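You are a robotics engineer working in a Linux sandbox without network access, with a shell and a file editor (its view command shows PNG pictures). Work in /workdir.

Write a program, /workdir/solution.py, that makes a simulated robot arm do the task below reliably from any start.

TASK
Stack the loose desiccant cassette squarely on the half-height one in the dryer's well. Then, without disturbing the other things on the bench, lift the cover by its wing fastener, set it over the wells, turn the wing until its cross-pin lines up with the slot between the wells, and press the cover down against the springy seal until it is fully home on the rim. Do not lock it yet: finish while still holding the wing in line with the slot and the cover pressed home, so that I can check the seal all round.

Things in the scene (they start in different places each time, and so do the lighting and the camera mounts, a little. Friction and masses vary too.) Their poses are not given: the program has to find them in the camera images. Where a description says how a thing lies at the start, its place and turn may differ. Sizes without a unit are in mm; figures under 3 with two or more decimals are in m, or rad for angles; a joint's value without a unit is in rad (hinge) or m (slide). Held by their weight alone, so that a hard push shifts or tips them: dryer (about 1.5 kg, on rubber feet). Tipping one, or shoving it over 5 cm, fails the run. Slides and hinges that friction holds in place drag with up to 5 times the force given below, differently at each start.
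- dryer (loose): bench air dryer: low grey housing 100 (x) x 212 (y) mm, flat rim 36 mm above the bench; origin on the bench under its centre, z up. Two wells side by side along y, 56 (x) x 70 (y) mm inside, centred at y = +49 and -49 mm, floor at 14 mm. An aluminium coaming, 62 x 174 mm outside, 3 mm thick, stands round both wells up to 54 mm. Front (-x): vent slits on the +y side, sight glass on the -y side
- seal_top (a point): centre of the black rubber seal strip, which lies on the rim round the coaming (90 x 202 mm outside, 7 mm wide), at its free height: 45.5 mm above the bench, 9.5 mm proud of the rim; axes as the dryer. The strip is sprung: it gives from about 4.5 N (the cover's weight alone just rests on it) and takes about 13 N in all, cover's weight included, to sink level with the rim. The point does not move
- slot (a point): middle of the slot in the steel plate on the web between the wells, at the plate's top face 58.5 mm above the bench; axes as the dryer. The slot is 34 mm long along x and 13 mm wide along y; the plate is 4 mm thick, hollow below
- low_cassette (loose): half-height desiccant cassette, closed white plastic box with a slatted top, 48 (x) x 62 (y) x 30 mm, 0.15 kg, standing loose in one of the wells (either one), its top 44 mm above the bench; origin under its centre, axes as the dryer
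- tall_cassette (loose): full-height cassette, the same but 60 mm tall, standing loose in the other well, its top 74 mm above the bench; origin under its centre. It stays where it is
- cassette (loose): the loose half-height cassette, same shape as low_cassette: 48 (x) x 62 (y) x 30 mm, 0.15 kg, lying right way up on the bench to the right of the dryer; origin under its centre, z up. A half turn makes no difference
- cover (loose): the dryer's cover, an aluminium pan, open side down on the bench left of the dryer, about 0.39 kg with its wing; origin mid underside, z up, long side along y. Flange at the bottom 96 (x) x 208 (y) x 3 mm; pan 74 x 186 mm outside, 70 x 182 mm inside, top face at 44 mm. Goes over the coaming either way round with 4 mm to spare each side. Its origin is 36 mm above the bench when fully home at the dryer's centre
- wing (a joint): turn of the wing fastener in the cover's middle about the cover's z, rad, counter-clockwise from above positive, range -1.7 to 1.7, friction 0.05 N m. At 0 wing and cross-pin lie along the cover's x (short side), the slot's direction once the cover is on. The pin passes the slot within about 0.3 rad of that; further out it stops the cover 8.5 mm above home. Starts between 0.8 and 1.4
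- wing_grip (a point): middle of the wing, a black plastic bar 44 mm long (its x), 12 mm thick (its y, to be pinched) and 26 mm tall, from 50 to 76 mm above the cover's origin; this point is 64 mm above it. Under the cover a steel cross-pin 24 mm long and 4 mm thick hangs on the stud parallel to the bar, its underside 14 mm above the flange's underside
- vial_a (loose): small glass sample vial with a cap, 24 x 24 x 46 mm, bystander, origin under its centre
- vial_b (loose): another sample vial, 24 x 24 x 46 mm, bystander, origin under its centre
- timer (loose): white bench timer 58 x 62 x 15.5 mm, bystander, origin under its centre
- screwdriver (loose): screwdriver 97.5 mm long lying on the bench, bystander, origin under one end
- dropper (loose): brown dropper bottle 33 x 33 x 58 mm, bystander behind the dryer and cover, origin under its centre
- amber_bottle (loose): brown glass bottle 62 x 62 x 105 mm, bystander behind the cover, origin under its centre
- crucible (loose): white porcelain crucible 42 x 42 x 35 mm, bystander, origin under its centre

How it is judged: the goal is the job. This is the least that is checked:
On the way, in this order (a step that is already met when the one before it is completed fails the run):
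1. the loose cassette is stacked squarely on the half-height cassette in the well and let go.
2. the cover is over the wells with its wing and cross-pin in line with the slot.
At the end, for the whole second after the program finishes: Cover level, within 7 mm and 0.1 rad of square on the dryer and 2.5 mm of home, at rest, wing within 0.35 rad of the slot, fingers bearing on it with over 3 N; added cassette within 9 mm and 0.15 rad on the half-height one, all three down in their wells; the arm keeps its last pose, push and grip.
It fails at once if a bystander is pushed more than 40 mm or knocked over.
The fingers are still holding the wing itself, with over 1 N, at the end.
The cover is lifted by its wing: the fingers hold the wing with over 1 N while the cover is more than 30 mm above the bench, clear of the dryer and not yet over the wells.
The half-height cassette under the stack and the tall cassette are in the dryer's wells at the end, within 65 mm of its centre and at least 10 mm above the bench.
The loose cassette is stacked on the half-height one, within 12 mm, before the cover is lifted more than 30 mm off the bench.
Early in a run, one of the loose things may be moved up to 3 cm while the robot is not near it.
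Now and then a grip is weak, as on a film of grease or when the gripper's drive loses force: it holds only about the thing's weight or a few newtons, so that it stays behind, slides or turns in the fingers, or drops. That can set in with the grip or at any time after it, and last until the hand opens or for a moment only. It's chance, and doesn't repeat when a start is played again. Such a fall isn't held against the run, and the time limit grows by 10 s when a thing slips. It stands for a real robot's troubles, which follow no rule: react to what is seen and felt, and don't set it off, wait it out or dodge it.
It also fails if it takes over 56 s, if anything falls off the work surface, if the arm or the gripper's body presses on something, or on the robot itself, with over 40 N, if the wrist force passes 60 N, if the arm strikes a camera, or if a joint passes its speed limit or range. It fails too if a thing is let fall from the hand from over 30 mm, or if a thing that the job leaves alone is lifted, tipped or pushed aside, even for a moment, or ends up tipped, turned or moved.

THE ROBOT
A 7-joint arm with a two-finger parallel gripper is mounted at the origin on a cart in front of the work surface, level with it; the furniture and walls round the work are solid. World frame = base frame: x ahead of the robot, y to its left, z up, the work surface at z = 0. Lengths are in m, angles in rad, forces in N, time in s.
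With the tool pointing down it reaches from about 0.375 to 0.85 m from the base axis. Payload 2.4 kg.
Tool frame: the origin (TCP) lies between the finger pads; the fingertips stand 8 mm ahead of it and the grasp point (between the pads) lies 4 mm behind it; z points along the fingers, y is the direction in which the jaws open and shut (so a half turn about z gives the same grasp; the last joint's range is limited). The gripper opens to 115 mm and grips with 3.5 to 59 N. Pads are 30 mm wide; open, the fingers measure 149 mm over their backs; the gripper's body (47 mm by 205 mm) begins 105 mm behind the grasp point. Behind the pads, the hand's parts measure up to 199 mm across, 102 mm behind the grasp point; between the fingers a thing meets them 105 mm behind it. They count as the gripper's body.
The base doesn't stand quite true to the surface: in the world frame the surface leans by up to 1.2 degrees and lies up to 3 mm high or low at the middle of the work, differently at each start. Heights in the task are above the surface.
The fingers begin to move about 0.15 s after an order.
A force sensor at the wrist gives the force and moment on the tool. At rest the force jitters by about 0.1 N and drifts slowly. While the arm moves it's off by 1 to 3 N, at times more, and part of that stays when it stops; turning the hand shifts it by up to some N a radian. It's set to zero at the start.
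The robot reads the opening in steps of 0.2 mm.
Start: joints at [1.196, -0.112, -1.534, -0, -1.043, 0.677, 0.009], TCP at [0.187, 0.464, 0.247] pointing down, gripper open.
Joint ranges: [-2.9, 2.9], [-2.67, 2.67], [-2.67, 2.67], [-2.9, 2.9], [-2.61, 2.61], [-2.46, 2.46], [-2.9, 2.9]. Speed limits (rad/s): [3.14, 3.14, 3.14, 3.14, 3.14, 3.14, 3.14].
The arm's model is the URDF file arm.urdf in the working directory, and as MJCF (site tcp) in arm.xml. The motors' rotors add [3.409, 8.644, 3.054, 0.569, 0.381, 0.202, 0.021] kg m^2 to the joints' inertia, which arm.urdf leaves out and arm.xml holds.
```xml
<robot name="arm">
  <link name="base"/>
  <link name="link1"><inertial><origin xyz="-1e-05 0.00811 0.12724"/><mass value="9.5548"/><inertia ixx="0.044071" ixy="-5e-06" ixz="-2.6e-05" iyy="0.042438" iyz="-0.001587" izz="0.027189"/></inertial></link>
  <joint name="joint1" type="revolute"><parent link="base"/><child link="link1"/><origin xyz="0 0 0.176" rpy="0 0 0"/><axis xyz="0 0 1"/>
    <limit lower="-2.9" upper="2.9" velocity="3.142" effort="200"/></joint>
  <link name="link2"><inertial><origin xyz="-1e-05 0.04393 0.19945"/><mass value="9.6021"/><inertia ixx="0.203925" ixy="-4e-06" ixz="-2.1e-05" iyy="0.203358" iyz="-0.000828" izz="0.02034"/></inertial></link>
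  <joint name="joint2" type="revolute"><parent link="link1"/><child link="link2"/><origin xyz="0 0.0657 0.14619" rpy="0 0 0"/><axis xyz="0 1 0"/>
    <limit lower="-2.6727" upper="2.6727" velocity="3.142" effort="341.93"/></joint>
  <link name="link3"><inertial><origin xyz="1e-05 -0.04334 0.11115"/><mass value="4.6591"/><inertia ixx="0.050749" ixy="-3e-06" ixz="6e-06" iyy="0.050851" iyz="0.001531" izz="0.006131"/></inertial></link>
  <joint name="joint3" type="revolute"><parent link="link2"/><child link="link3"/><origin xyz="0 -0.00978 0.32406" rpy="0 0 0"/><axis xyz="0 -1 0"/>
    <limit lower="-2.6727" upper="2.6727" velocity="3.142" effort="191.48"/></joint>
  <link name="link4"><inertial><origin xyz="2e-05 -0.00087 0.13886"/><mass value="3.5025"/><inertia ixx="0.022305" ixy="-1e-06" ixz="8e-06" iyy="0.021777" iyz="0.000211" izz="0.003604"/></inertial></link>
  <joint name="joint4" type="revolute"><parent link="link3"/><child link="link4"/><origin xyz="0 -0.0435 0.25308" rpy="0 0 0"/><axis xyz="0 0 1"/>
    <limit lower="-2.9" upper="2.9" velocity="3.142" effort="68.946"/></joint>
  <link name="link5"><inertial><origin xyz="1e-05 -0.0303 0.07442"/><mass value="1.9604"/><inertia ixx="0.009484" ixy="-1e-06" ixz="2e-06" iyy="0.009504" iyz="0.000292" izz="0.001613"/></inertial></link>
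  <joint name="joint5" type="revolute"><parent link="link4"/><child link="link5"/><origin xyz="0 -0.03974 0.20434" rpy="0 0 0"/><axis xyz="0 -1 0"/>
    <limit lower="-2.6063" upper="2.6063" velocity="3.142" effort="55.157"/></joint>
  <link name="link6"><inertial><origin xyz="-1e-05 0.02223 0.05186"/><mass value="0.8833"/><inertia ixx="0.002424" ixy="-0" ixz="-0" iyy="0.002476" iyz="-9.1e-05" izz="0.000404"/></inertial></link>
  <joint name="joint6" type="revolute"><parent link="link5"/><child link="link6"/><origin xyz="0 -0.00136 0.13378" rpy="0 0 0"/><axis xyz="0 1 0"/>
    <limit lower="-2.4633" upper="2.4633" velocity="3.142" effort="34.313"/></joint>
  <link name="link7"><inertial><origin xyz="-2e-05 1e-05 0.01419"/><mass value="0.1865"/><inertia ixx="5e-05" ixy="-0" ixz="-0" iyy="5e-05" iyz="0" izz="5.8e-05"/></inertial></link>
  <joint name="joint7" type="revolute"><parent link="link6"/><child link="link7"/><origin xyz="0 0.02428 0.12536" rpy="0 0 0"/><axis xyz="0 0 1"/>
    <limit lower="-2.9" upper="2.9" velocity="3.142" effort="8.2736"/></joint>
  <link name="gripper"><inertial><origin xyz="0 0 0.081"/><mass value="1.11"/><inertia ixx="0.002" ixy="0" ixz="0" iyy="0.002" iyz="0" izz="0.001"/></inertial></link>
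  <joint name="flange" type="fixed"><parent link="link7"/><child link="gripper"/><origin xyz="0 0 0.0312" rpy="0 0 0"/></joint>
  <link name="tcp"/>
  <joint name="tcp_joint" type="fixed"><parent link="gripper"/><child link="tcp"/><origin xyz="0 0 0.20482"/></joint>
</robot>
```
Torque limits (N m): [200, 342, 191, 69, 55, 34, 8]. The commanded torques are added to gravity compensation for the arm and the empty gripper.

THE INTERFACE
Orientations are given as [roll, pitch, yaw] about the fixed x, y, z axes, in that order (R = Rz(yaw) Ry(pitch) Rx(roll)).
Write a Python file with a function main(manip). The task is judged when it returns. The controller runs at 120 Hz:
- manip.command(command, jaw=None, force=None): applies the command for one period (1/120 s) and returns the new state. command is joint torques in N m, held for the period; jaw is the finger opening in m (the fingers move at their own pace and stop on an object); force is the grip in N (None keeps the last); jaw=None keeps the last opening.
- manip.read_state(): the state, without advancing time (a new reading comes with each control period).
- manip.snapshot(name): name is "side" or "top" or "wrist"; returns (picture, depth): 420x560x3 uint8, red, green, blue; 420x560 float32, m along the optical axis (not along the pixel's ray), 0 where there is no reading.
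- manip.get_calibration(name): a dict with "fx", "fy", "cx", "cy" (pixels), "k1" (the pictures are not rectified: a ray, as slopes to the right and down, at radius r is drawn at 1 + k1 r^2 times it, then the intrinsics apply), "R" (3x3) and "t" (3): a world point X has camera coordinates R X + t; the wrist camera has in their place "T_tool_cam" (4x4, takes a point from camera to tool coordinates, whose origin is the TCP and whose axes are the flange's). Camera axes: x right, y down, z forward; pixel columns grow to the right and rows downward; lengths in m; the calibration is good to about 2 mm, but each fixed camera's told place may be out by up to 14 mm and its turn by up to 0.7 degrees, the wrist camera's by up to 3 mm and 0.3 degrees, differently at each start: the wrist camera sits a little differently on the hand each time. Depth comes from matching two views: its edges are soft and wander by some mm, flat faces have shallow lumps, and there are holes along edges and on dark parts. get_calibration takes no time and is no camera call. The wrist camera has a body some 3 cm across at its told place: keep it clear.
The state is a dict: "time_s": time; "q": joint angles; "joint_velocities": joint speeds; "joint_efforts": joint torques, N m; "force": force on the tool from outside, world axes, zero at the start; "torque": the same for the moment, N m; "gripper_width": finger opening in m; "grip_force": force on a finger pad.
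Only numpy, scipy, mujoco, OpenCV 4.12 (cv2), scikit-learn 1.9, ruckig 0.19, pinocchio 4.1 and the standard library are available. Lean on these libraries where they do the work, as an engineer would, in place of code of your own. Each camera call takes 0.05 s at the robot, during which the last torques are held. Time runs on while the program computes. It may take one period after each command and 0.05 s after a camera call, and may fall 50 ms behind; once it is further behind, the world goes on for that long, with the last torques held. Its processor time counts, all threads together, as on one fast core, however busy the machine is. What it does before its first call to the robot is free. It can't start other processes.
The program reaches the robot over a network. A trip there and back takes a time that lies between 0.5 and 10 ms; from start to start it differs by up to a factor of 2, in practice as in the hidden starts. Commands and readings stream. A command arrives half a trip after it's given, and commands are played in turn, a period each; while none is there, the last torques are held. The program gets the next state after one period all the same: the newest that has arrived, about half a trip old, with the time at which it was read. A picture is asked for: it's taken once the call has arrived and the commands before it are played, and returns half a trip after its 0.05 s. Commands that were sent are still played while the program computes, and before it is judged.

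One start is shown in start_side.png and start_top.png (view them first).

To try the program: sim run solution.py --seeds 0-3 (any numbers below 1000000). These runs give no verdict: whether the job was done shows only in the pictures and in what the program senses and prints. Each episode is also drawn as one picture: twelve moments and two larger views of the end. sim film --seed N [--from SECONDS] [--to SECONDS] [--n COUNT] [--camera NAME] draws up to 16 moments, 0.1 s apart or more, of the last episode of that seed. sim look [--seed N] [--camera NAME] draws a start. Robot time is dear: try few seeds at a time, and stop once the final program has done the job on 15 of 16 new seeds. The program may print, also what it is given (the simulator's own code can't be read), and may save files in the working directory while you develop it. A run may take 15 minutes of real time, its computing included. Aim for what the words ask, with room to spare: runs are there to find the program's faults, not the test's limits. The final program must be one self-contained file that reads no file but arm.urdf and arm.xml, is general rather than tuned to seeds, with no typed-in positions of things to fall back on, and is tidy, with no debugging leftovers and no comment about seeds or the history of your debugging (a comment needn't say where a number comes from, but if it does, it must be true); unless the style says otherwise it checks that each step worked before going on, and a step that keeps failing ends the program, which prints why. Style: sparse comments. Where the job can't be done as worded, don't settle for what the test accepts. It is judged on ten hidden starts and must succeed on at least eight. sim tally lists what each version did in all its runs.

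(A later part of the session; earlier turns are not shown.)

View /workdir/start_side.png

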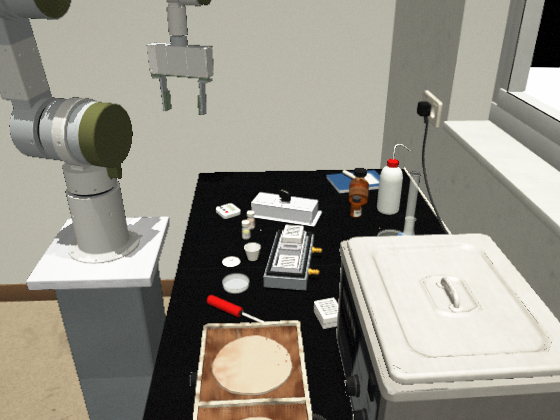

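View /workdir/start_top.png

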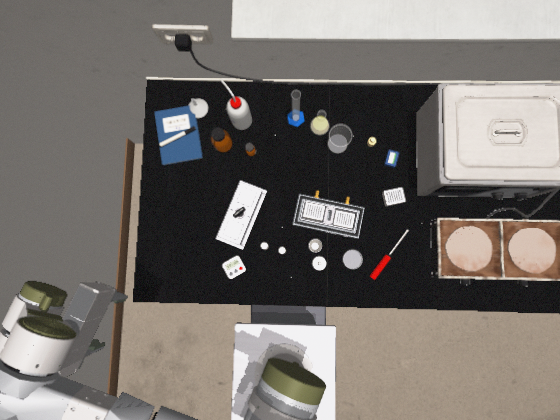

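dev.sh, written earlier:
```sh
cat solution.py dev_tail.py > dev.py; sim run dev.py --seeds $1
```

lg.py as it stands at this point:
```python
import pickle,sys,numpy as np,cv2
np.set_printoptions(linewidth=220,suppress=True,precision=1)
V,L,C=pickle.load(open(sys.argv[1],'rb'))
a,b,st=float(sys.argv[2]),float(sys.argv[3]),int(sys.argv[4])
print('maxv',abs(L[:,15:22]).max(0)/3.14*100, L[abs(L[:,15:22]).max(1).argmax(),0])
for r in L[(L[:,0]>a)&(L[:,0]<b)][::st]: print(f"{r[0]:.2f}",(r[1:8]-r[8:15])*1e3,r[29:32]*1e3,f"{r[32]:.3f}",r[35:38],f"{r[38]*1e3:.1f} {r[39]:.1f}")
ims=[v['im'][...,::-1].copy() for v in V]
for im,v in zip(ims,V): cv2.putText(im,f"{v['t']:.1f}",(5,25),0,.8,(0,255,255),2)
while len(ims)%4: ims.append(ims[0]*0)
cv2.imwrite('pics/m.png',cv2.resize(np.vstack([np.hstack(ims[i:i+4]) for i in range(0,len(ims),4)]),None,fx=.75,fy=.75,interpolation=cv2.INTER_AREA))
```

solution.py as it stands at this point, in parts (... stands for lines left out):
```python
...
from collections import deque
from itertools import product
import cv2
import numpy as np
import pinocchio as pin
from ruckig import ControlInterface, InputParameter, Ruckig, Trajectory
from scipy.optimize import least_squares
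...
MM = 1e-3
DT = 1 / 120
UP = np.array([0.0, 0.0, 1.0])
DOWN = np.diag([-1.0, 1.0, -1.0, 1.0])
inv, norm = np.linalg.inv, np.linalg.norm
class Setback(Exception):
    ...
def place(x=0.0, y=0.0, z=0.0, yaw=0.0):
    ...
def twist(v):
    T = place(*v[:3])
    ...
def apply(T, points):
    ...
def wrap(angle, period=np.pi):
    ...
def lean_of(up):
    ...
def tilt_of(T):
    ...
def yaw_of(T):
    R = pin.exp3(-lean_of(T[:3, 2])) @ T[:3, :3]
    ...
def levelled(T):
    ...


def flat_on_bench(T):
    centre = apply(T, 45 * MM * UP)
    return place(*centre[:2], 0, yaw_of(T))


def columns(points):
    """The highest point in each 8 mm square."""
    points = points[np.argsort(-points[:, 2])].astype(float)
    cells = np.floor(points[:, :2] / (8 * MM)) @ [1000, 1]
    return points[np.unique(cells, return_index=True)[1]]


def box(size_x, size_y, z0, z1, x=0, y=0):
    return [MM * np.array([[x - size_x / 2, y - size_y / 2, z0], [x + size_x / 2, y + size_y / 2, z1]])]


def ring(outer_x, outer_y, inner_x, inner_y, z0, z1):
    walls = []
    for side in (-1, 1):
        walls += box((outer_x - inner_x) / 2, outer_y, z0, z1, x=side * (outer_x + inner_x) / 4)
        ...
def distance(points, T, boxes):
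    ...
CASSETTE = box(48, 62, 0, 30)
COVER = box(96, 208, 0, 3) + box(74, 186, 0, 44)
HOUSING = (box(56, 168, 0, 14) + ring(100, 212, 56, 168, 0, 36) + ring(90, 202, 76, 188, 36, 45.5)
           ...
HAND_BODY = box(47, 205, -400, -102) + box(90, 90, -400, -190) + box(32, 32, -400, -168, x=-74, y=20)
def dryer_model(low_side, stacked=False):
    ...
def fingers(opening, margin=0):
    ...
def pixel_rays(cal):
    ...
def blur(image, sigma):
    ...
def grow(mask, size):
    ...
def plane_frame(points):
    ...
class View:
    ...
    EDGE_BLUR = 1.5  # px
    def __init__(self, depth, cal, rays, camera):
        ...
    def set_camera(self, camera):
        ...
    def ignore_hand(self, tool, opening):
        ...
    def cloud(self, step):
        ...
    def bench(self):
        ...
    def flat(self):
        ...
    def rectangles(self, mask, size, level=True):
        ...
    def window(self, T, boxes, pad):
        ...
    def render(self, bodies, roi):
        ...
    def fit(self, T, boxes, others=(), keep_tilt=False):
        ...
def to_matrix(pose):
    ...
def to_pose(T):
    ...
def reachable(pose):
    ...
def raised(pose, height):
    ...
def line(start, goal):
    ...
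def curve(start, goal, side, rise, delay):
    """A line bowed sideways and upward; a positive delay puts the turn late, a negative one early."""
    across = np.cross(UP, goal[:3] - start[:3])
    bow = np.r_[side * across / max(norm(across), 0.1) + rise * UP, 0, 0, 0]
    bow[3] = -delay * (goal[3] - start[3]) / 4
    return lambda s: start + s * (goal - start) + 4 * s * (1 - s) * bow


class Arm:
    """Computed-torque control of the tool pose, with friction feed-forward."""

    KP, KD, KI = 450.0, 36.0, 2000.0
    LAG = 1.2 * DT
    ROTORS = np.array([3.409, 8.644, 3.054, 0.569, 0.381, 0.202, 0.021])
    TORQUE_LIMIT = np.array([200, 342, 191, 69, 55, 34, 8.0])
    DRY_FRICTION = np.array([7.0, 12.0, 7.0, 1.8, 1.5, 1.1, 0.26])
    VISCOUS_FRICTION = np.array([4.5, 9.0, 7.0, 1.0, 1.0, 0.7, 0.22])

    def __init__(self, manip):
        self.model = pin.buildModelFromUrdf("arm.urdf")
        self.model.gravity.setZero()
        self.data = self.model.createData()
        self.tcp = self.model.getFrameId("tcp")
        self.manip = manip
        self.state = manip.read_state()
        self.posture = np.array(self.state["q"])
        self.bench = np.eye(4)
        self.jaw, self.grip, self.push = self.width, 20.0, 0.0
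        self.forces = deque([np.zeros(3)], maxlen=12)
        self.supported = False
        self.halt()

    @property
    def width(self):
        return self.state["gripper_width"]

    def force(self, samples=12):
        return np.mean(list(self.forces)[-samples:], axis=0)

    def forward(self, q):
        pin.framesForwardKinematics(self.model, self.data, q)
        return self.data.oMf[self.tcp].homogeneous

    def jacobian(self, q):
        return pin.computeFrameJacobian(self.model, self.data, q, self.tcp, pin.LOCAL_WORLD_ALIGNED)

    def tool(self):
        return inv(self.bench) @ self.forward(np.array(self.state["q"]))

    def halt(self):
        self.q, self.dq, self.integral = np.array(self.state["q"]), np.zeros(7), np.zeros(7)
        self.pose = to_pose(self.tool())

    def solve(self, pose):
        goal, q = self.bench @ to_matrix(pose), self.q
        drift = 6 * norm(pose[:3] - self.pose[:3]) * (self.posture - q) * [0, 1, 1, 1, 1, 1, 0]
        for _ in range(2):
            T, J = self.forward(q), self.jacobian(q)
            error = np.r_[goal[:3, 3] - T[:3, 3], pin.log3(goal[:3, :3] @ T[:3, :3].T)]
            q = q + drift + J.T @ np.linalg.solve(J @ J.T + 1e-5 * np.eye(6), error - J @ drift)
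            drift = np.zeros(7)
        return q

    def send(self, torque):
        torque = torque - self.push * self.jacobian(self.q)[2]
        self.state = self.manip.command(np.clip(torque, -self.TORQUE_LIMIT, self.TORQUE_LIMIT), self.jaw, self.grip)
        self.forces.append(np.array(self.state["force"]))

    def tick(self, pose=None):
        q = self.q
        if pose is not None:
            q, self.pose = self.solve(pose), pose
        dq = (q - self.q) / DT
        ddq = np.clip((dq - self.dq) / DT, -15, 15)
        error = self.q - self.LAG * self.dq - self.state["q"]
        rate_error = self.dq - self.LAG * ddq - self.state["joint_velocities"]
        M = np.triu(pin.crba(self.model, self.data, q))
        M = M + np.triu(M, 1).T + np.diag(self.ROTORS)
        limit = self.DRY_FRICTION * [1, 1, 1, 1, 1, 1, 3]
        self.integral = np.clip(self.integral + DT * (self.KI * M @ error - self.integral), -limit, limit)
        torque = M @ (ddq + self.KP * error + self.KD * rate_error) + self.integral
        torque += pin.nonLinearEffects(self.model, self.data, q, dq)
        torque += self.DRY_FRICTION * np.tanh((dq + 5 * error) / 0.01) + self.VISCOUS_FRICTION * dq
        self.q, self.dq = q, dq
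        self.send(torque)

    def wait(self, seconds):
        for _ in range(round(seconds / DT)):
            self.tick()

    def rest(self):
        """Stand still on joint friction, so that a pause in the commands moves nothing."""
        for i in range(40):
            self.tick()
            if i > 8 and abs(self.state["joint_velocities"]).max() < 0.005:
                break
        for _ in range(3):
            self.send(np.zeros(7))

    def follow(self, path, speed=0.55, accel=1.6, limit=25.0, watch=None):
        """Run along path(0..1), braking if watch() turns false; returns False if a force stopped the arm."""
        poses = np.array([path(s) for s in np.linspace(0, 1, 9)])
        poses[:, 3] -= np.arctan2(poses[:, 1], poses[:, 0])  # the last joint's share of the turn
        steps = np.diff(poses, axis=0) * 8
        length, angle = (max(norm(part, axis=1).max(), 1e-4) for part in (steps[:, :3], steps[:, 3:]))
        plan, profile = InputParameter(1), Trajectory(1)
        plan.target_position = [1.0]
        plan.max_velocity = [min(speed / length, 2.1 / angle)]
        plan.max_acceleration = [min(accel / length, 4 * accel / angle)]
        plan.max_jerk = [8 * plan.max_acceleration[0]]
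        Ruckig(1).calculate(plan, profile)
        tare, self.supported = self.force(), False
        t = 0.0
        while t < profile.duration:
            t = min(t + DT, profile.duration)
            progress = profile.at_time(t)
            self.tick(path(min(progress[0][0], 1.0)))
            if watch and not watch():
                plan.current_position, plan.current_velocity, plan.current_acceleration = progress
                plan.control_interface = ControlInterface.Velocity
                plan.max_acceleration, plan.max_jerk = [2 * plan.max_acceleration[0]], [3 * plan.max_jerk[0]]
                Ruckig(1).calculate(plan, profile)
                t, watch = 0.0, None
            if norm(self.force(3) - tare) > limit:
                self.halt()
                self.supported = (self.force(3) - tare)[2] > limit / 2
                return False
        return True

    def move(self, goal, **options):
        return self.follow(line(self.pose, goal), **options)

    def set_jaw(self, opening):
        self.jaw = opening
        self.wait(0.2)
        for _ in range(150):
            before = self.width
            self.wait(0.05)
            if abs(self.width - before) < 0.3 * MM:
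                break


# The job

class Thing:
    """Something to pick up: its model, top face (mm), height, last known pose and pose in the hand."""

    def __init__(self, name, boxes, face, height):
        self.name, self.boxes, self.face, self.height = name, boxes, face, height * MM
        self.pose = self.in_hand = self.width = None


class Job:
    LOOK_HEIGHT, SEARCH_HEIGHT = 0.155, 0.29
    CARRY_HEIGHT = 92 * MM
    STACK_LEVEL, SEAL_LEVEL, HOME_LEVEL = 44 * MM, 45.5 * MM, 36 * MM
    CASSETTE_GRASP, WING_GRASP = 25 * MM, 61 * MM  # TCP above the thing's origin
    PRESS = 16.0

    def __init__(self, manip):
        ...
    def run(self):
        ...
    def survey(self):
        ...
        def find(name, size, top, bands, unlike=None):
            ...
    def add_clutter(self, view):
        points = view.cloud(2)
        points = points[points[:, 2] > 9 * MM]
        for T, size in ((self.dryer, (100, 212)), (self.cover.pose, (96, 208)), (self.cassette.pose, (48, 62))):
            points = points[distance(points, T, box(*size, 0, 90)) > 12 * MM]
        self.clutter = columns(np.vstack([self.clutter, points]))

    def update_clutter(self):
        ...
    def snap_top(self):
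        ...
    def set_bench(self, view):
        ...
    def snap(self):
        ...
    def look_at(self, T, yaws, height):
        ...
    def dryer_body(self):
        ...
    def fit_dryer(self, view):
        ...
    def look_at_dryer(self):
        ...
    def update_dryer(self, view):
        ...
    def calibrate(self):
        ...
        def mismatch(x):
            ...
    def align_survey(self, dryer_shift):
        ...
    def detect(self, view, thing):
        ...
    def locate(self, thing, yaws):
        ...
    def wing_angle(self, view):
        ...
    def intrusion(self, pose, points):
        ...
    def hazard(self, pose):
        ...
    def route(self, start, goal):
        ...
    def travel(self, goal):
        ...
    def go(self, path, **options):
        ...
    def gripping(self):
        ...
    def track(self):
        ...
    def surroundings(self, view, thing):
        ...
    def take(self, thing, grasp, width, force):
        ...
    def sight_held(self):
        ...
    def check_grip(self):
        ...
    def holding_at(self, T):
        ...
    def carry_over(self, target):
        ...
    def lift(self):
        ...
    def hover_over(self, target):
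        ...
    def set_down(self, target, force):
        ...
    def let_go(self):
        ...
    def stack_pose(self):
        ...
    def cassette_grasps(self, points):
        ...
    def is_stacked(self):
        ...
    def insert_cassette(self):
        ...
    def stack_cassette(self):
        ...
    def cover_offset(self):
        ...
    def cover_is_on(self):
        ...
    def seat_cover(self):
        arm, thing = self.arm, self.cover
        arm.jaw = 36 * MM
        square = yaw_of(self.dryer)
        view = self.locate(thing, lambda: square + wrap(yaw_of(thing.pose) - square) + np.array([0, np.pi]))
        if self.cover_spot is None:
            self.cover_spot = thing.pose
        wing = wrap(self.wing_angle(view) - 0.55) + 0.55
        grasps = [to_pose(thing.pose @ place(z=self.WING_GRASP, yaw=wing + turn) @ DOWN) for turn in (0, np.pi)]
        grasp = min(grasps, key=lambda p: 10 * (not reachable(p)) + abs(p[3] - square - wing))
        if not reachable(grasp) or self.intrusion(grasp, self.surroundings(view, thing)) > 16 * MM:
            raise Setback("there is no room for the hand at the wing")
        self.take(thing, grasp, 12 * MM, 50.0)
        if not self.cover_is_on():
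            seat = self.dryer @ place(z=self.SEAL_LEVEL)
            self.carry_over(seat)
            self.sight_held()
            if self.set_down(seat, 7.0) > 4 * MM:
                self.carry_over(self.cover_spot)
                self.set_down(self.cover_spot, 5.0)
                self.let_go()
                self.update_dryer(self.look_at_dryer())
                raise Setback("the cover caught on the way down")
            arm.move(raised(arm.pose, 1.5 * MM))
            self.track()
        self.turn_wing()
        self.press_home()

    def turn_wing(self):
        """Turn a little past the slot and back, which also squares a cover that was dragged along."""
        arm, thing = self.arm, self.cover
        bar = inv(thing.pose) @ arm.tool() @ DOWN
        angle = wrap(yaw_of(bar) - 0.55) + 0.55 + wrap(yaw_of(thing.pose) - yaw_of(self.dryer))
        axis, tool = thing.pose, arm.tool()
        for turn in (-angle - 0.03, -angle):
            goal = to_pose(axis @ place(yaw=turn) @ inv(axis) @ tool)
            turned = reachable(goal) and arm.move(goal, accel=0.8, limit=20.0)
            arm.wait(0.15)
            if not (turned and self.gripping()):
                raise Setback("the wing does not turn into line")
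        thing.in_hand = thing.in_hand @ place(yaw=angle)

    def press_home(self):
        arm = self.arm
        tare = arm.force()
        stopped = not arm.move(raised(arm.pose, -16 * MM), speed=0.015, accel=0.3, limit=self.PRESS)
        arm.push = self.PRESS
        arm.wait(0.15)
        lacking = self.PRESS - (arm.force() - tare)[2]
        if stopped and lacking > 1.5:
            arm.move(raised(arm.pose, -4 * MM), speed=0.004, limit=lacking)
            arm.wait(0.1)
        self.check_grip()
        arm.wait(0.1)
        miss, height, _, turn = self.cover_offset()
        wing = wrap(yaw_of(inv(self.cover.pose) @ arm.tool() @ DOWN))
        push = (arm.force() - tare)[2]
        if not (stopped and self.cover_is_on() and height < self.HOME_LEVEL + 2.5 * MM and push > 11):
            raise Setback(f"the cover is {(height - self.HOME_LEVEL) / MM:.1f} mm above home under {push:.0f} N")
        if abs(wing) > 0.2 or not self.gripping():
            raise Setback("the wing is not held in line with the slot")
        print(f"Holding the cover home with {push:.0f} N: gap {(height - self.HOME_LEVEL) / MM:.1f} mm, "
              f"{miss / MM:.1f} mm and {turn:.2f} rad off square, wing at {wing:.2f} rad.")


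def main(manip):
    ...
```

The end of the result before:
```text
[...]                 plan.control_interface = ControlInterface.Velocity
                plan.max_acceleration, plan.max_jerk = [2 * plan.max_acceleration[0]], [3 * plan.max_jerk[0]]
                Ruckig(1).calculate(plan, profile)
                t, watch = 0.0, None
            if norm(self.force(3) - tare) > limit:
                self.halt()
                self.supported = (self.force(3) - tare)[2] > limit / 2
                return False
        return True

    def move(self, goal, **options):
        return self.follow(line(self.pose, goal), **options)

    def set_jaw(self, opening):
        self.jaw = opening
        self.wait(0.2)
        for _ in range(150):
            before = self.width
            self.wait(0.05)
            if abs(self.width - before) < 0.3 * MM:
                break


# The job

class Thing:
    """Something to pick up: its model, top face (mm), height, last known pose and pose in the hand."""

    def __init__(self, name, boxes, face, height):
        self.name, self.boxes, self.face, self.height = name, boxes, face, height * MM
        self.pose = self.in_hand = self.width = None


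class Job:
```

```bash
cd /workdir; python - <<'E'
s=open('solution.py').read()
def rep(a,b):
    global s
    assert s.count(a)==1,(a,s.count(a)); s=s.replace(a,b)
rep("""            arm.move(raised(arm.pose, 1.5 * MM))
            self.track()
""","")
rep('''        """Turn a little past the slot and back, which also squares a cover that was dragged along."""
        arm, thing = self.arm, self.cover
''','''        """The hanging cover turns along until it meets the coaming; going past the slot and back squares it."""
        arm, thing = self.arm, self.cover
        self.go(line(arm.pose, raised(arm.pose, self.SEAL_LEVEL + 2.5 * MM - thing.pose[2, 3])))
''')
rep("(-angle - 0.03, -angle)","(-angle - 0.045, -angle)")
rep("    PRESS = 16.0\n","    PRESS = 20.0  # N on seal and rim, the cover's weight included\n    COVER_WEIGHT = 3.8\n")
rep("raised(arm.pose, -16 * MM)","raised(arm.pose, -18 * MM)")
rep("arm.push = self.PRESS\n","arm.push = self.PRESS - self.COVER_WEIGHT\n")
rep("push > 11","push > 15")
rep("def columns(points):\n","def highest_points(points):\n"); rep("= columns(","= highest_points(")
rep("def box(size_x, size_y, z0, z1, x=0, y=0):\n",'def box(size_x, size_y, z0, z1, x=0, y=0):\n    """A set of one box, given in mm."""\n')
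open('solution.py','w').write(s)
E
sim run solution.py --seeds 100-103
```

```text
seed 100: ran (28.51 s, 0.05 s of it while the program computed)
  peaks (forces smoothed over 0.04 s; joint_speed as a share of its limit): {'wrist_N': 34.52, 'joint_speed': 0.67}
  printed:
    Holding the cover home with 21 N: gap 0.8 mm, 0.3 mm and 0.01 rad off square, wing at 0.01 rad.
seed 101: ran (27.67 s, 0.05 s of it while the program computed)
  peaks (forces smoothed over 0.04 s; joint_speed as a share of its limit): {'wrist_N': 32.36, 'joint_speed': 0.67}
  printed:
    Holding the cover home with 21 N: gap 0.5 mm, 0.6 mm and 0.01 rad off square, wing at 0.01 rad.
seed 102: ran (27.48 s)
  peaks (forces smoothed over 0.04 s; joint_speed as a share of its limit): {'wrist_N': 32.42, 'joint_speed': 0.67}
  printed:
    Holding the cover home with 21 N: gap 0.3 mm, 0.3 mm and 0.01 rad off square, wing at 0.01 rad.
seed 103: ran (28.6 s)
  peaks (forces smoothed over 0.04 s; joint_speed as a share of its limit): {'wrist_N': 33.85, 'joint_speed': 0.73}
  printed:
    Holding the cover home with 20 N: gap 0.7 mm, 0.4 mm and 0.01 rad off square, wing at 0.00 rad.
seed 100 drawn, picture: /workdir/pics/film_41_100.png
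seed 101 drawn, picture: /workdir/pics/film_41_101.png
seed 102 drawn, picture: /workdir/pics/film_41_102.png
seed 103 drawn, picture: /workdir/pics/film_41_103.png
4 run
```

```bash
cd /workdir; sim run solution.py --seeds 104-115
```

View /workdir/pics/film_41_103.png

```text
seed 104: ran (28.59 s)
  peaks (forces smoothed over 0.04 s; joint_speed as a share of its limit): {'wrist_N': 36.17, 'joint_speed': 0.67}
  printed:
    Holding the cover home with 21 N: gap 0.8 mm, 0.5 mm and 0.01 rad off square, wing at 0.01 rad.
seed 105: ran (27.98 s)
  peaks (forces smoothed over 0.04 s; joint_speed as a share of its limit): {'wrist_N': 34.16, 'joint_speed': 0.67}
  printed:
    Holding the cover home with 21 N: gap 0.7 mm, 0.5 mm and 0.01 rad off square, wing at 0.00 rad.
seed 106: ran (27.82 s)
  peaks (forces smoothed over 0.04 s; joint_speed as a share of its limit): {'wrist_N': 32.17, 'joint_speed': 0.67}
  printed:
    Holding the cover home with 21 N: gap 0.4 mm, 0.2 mm and 0.01 rad off square, wing at 0.00 rad.
seed 107: ran (28.7 s, 0.05 s of it while the program computed)
  peaks (forces smoothed over 0.04 s; joint_speed as a share of its limit): {'wrist_N': 31.71, 'joint_speed': 0.67}
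  printed:
    Holding the cover home with 20 N: gap 0.5 mm, 0.3 mm and 0.01 rad off square, wing at 0.01 rad.
seed 108: ran (27.92 s)
  peaks (forces smoothed over 0.04 s; joint_speed as a share of its limit): {'wrist_N': 33.29, 'joint_speed': 0.67}
  printed:
    Holding the cover home with 20 N: gap 0.4 mm, 0.2 mm and 0.01 rad off square, wing at 0.01 rad.
seed 109: ran (28.27 s, 0.05 s of it while the program computed)
  peaks (forces smoothed over 0.04 s; joint_speed as a share of its limit): {'wrist_N': 33.04, 'joint_speed': 0.73}
  printed:
    Holding the cover home with 21 N: gap 0.5 mm, 0.3 mm and 0.01 rad off square, wing at 0.01 rad.
seed 110: ran (28.62 s, 0.06 s of it while the program computed)
  peaks (forces smoothed over 0.04 s; joint_speed as a share of its limit): {'wrist_N': 34.05, 'joint_speed': 0.67}
  printed:
    Holding the cover home with 20 N: gap 0.9 mm, 0.2 mm and 0.01 rad off square, wing at 0.01 rad.
seed 111: ran (28.45 s)
  peaks (forces smoothed over 0.04 s; joint_speed as a share of its limit): {'wrist_N': 30.85, 'joint_speed': 0.67}
  printed:
    Holding the cover home with 21 N: gap 0.5 mm, 1.0 mm and 0.01 rad off square, wing at 0.01 rad.
seed 112: ran (29.41 s)
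  peaks (forces smoothed over 0.04 s; joint_speed as a share of its limit): {'wrist_N': 33.07, 'joint_speed': 0.67}
  printed:
    Holding the cover home with 21 N: gap 0.4 mm, 0.5 mm and 0.01 rad off square, wing at 0.01 rad.
seed 113: ran (27.73 s, 0.05 s of it while the program computed)
  peaks (forces smoothed over 0.04 s; joint_speed as a share of its limit): {'wrist_N': 35.33, 'joint_speed': 0.67}
  printed:
    Holding the cover home with 21 N: gap -0.0 mm, 0.2 mm and 0.01 rad off square, wing at 0.00 rad.
seed 114: ran (28.95 s, 0.05 s of it while the program computed)
  peaks (forces smoothed over 0.04 s; joint_speed as a share of its limit): {'wrist_N': 32.29, 'joint_speed': 0.68}
  printed:
    Holding the cover home with 21 N: gap 1.1 mm, 0.2 mm and 0.01 rad off square, wing at 0.01 rad.
seed 115: ran (28.12 s)
  peaks (forces smoothed over 0.04 s; joint_speed as a share of its limit): {'wrist_N': 33.47, 'joint_speed': 0.67}
  printed:
    Holding the cover home with 21 N: gap 0.5 mm, 0.2 mm and 0.01 rad off square, wing at 0.01 rad.
seed 104 drawn, picture: /workdir/pics/film_53_104.png
seed 105 drawn, picture: /workdir/pics/film_53_105.png
seed 106 drawn, picture: /workdir/pics/film_53_106.png
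seed 107 drawn, picture: /workdir/pics/film_53_107.png
seed 108 drawn, picture: /workdir/pics/film_53_108.png
seed 109 drawn, picture: /workdir/pics/film_53_109.png
seed 110 drawn, picture: /workdir/pics/film_53_110.png
seed 111 drawn, picture: /workdir/pics/film_53_111.png
seed 112 drawn, picture: /workdir/pics/film_53_112.png
seed 113 drawn, picture: /workdir/pics/film_53_113.png
seed 114 drawn, picture: /workdir/pics/film_53_114.png
seed 115 drawn, picture: /workdir/pics/film_53_115.png
12 run
```

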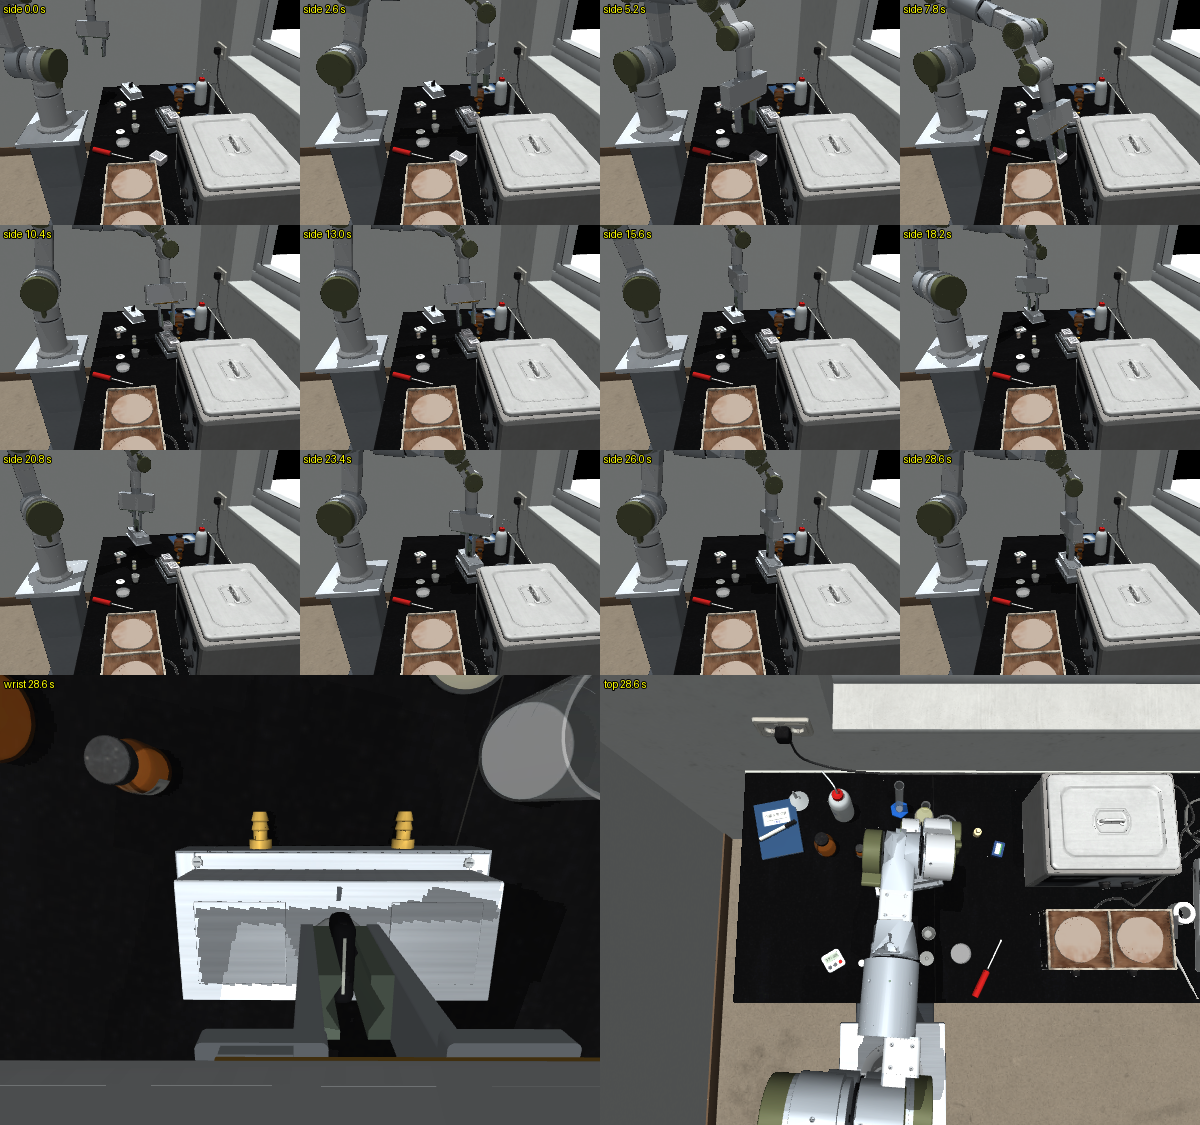

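```bash
cd /workdir; for s in $(seq 100 115); do sim film --seed $s --from 0 --to 40 --n 2 --camera top | tail -1; done > fl.txt; head -2 fl.txt; python - <<'E'
import cv2,numpy as np,glob
fs=[l.split()[-1] for l in open('fl.txt')]
print(cv2.imread(fs[0]).shape)
out=[];ends=[]
for s,f in zip(range(100,116),fs):
    im=cv2.imread(f); H,W=im.shape[:2]
    n=2 if abs(W/H-8/3)<.1 else round(W/(H*4/3)); w=W//n
    a,b=[cv2.cvtColor(im[:,i*w:(i+1)*w],cv2.COLOR_BGR2GRAY) for i in (0,1)]
    o=cv2.resize(np.dstack([b,b,a]),(800,600))[90:460,170:670]; cv2.putText(o,str(s),(5,20),0,.7,(0,255,0),2); out.append(o)
    e=cv2.imread(glob.glob(f'pics/film_*_{s}.png')[0])[675:,:600]; ends.append(cv2.resize(e,(400,300)))
cv2.imwrite('pics/m.png',np.vstack([np.hstack(out[i:i+4]) for i in range(0,16,4)]))
cv2.imwrite('pics/m1.png',np.vstack([np.hstack(ends[i:i+4]) for i in range(0,16,4)]))
E
sim tally | tail -30
```

View /workdir/pics/m.png

View /workdir/pics/m1.png

```text
picture: /workdir/pics/part_1_100.png
picture: /workdir/pics/part_2_101.png
(450, 1200, 3)
versions 1-4: 12 runs
version 5, dev.py: 8 runs, on seeds 1,3,7-12; peak wrist force 2 N, highest fall 0 mm, largest shift of a thing to be left alone 0 mm
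version 6, dev.py: 8 runs, on seeds 1,3,7-12; peak wrist force 35 N, highest fall 0 mm, largest shift of a thing to be left alone 0 mm
version 7, fA.py: 1 runs, on seeds 13; peak wrist force 34 N, highest fall 61 mm, largest shift of a thing to be left alone 0 mm
version 8, fB.py: 1 runs, on seeds 14; peak wrist force 31 N, highest fall 72 mm, largest shift of a thing to be left alone 0 mm
version 9, fC.py: 1 runs, on seeds 15; peak wrist force 33 N, highest fall 0 mm, largest shift of a thing to be left alone 0 mm
version 10, fD.py: 1 runs, on seeds 16; peak wrist force 31 N, highest fall 11 mm, largest shift of a thing to be left alone 0 mm
version 11, fE.py: 1 runs, on seeds 17; peak wrist force 31 N, highest fall 9 mm, largest shift of a thing to be left alone 0 mm
version 12, fA.py: 1 runs, on seeds 18; peak wrist force 32 N, highest fall 0 mm, largest shift of a thing to be left alone 0 mm
version 13, fB.py: 1 runs, on seeds 19; peak wrist force 31 N, highest fall 0 mm, largest shift of a thing to be left alone 0 mm
version 14, fC.py: 1 runs, on seeds 20; peak wrist force 2 N, highest fall 0 mm, largest shift of a thing to be left alone 0 mm
version 15, fC.py: 1 runs, on seeds 20; peak wrist force 31 N, highest fall 0 mm, largest shift of a thing to be left alone 0 mm
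version 16, solution.py as it stands: 16 runs, on seeds 100-115; peak wrist force 36 N, highest fall 0 mm, largest shift of a thing to be left alone 0 mm
```

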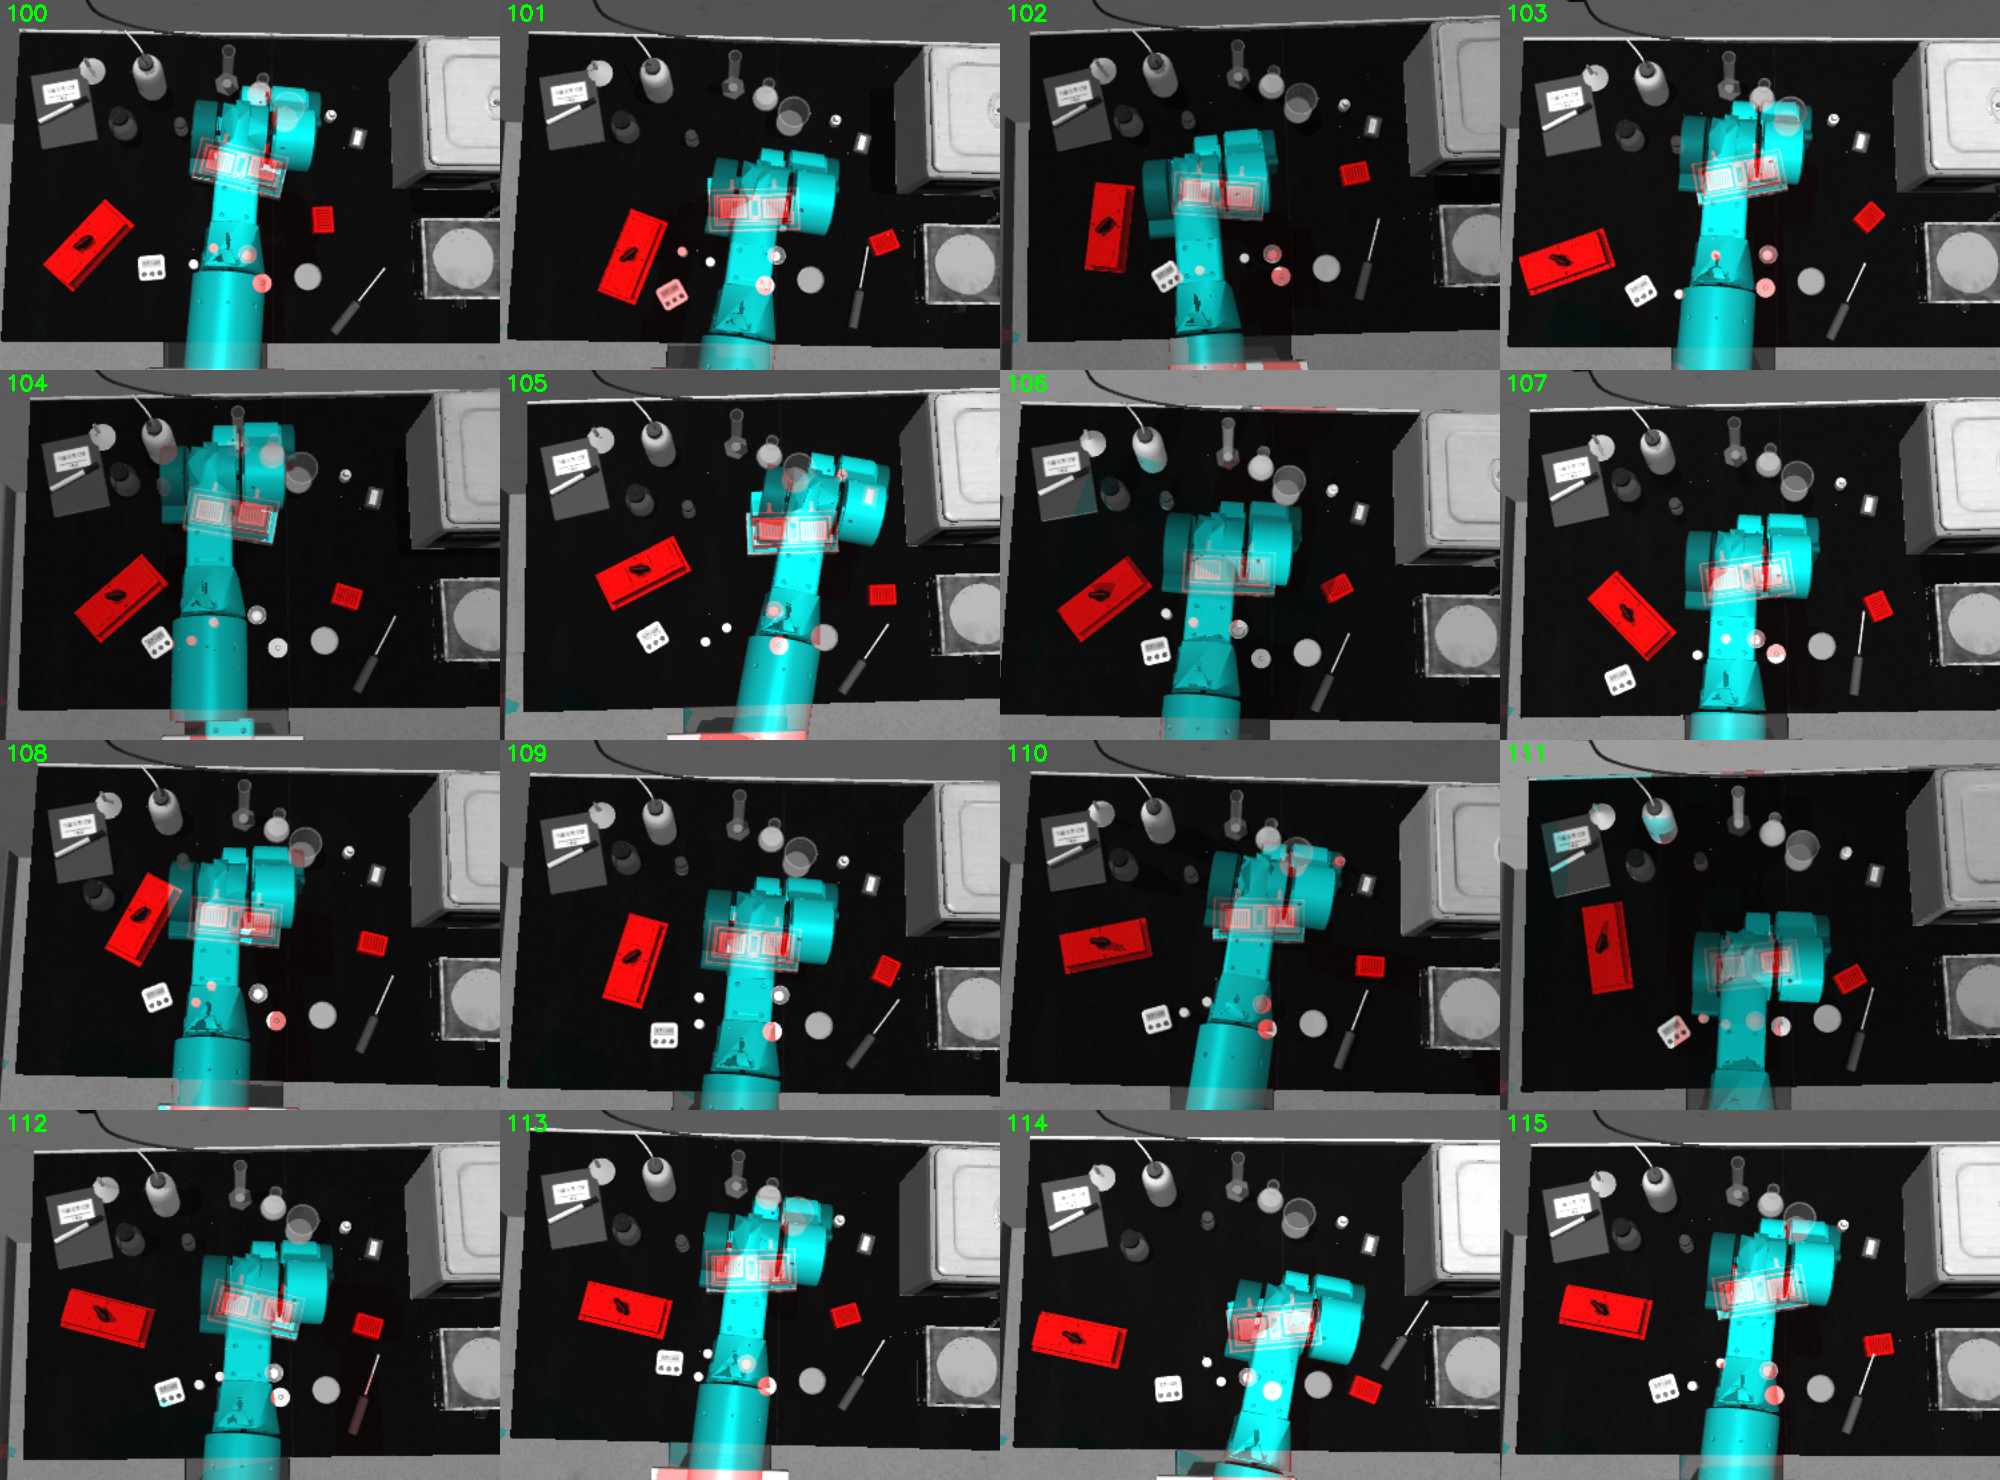

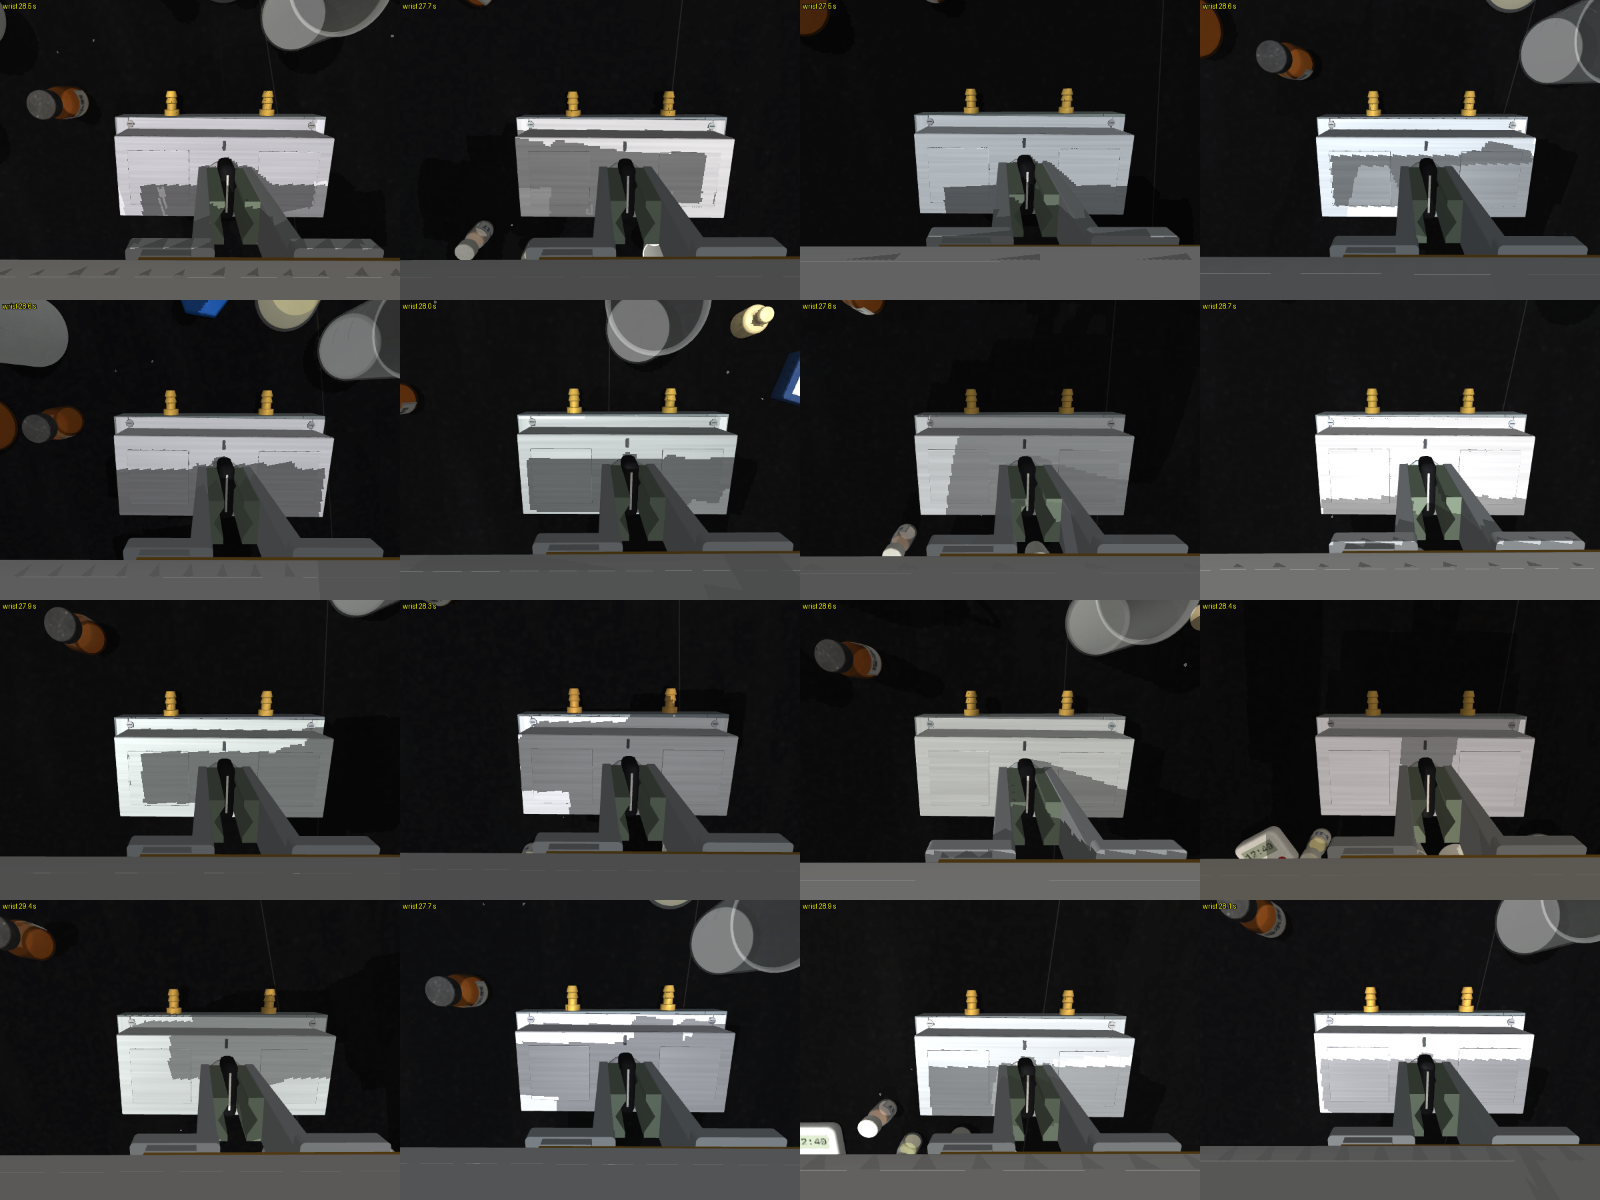

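```bash
cd /workdir; rm -rf data __pycache__ f?.py f?.txt fl.txt o.txt quiet dev.py dev.sh dev_tail.py fault_tail.py t1*.py part_arm.py grab.py hm.py ortho.py off1.py lg.py sweep.py sv.py replay.py; ls; sim tally | tail -1
```

```text
arm.urdf
arm.xml
pics
solution.py
start_side.png
start_top.png
version 16, solution.py as it stands: 16 runs, on seeds 100-115; peak wrist force 36 N, highest fall 0 mm, largest shift of a thing to be left alone 0 mm
```

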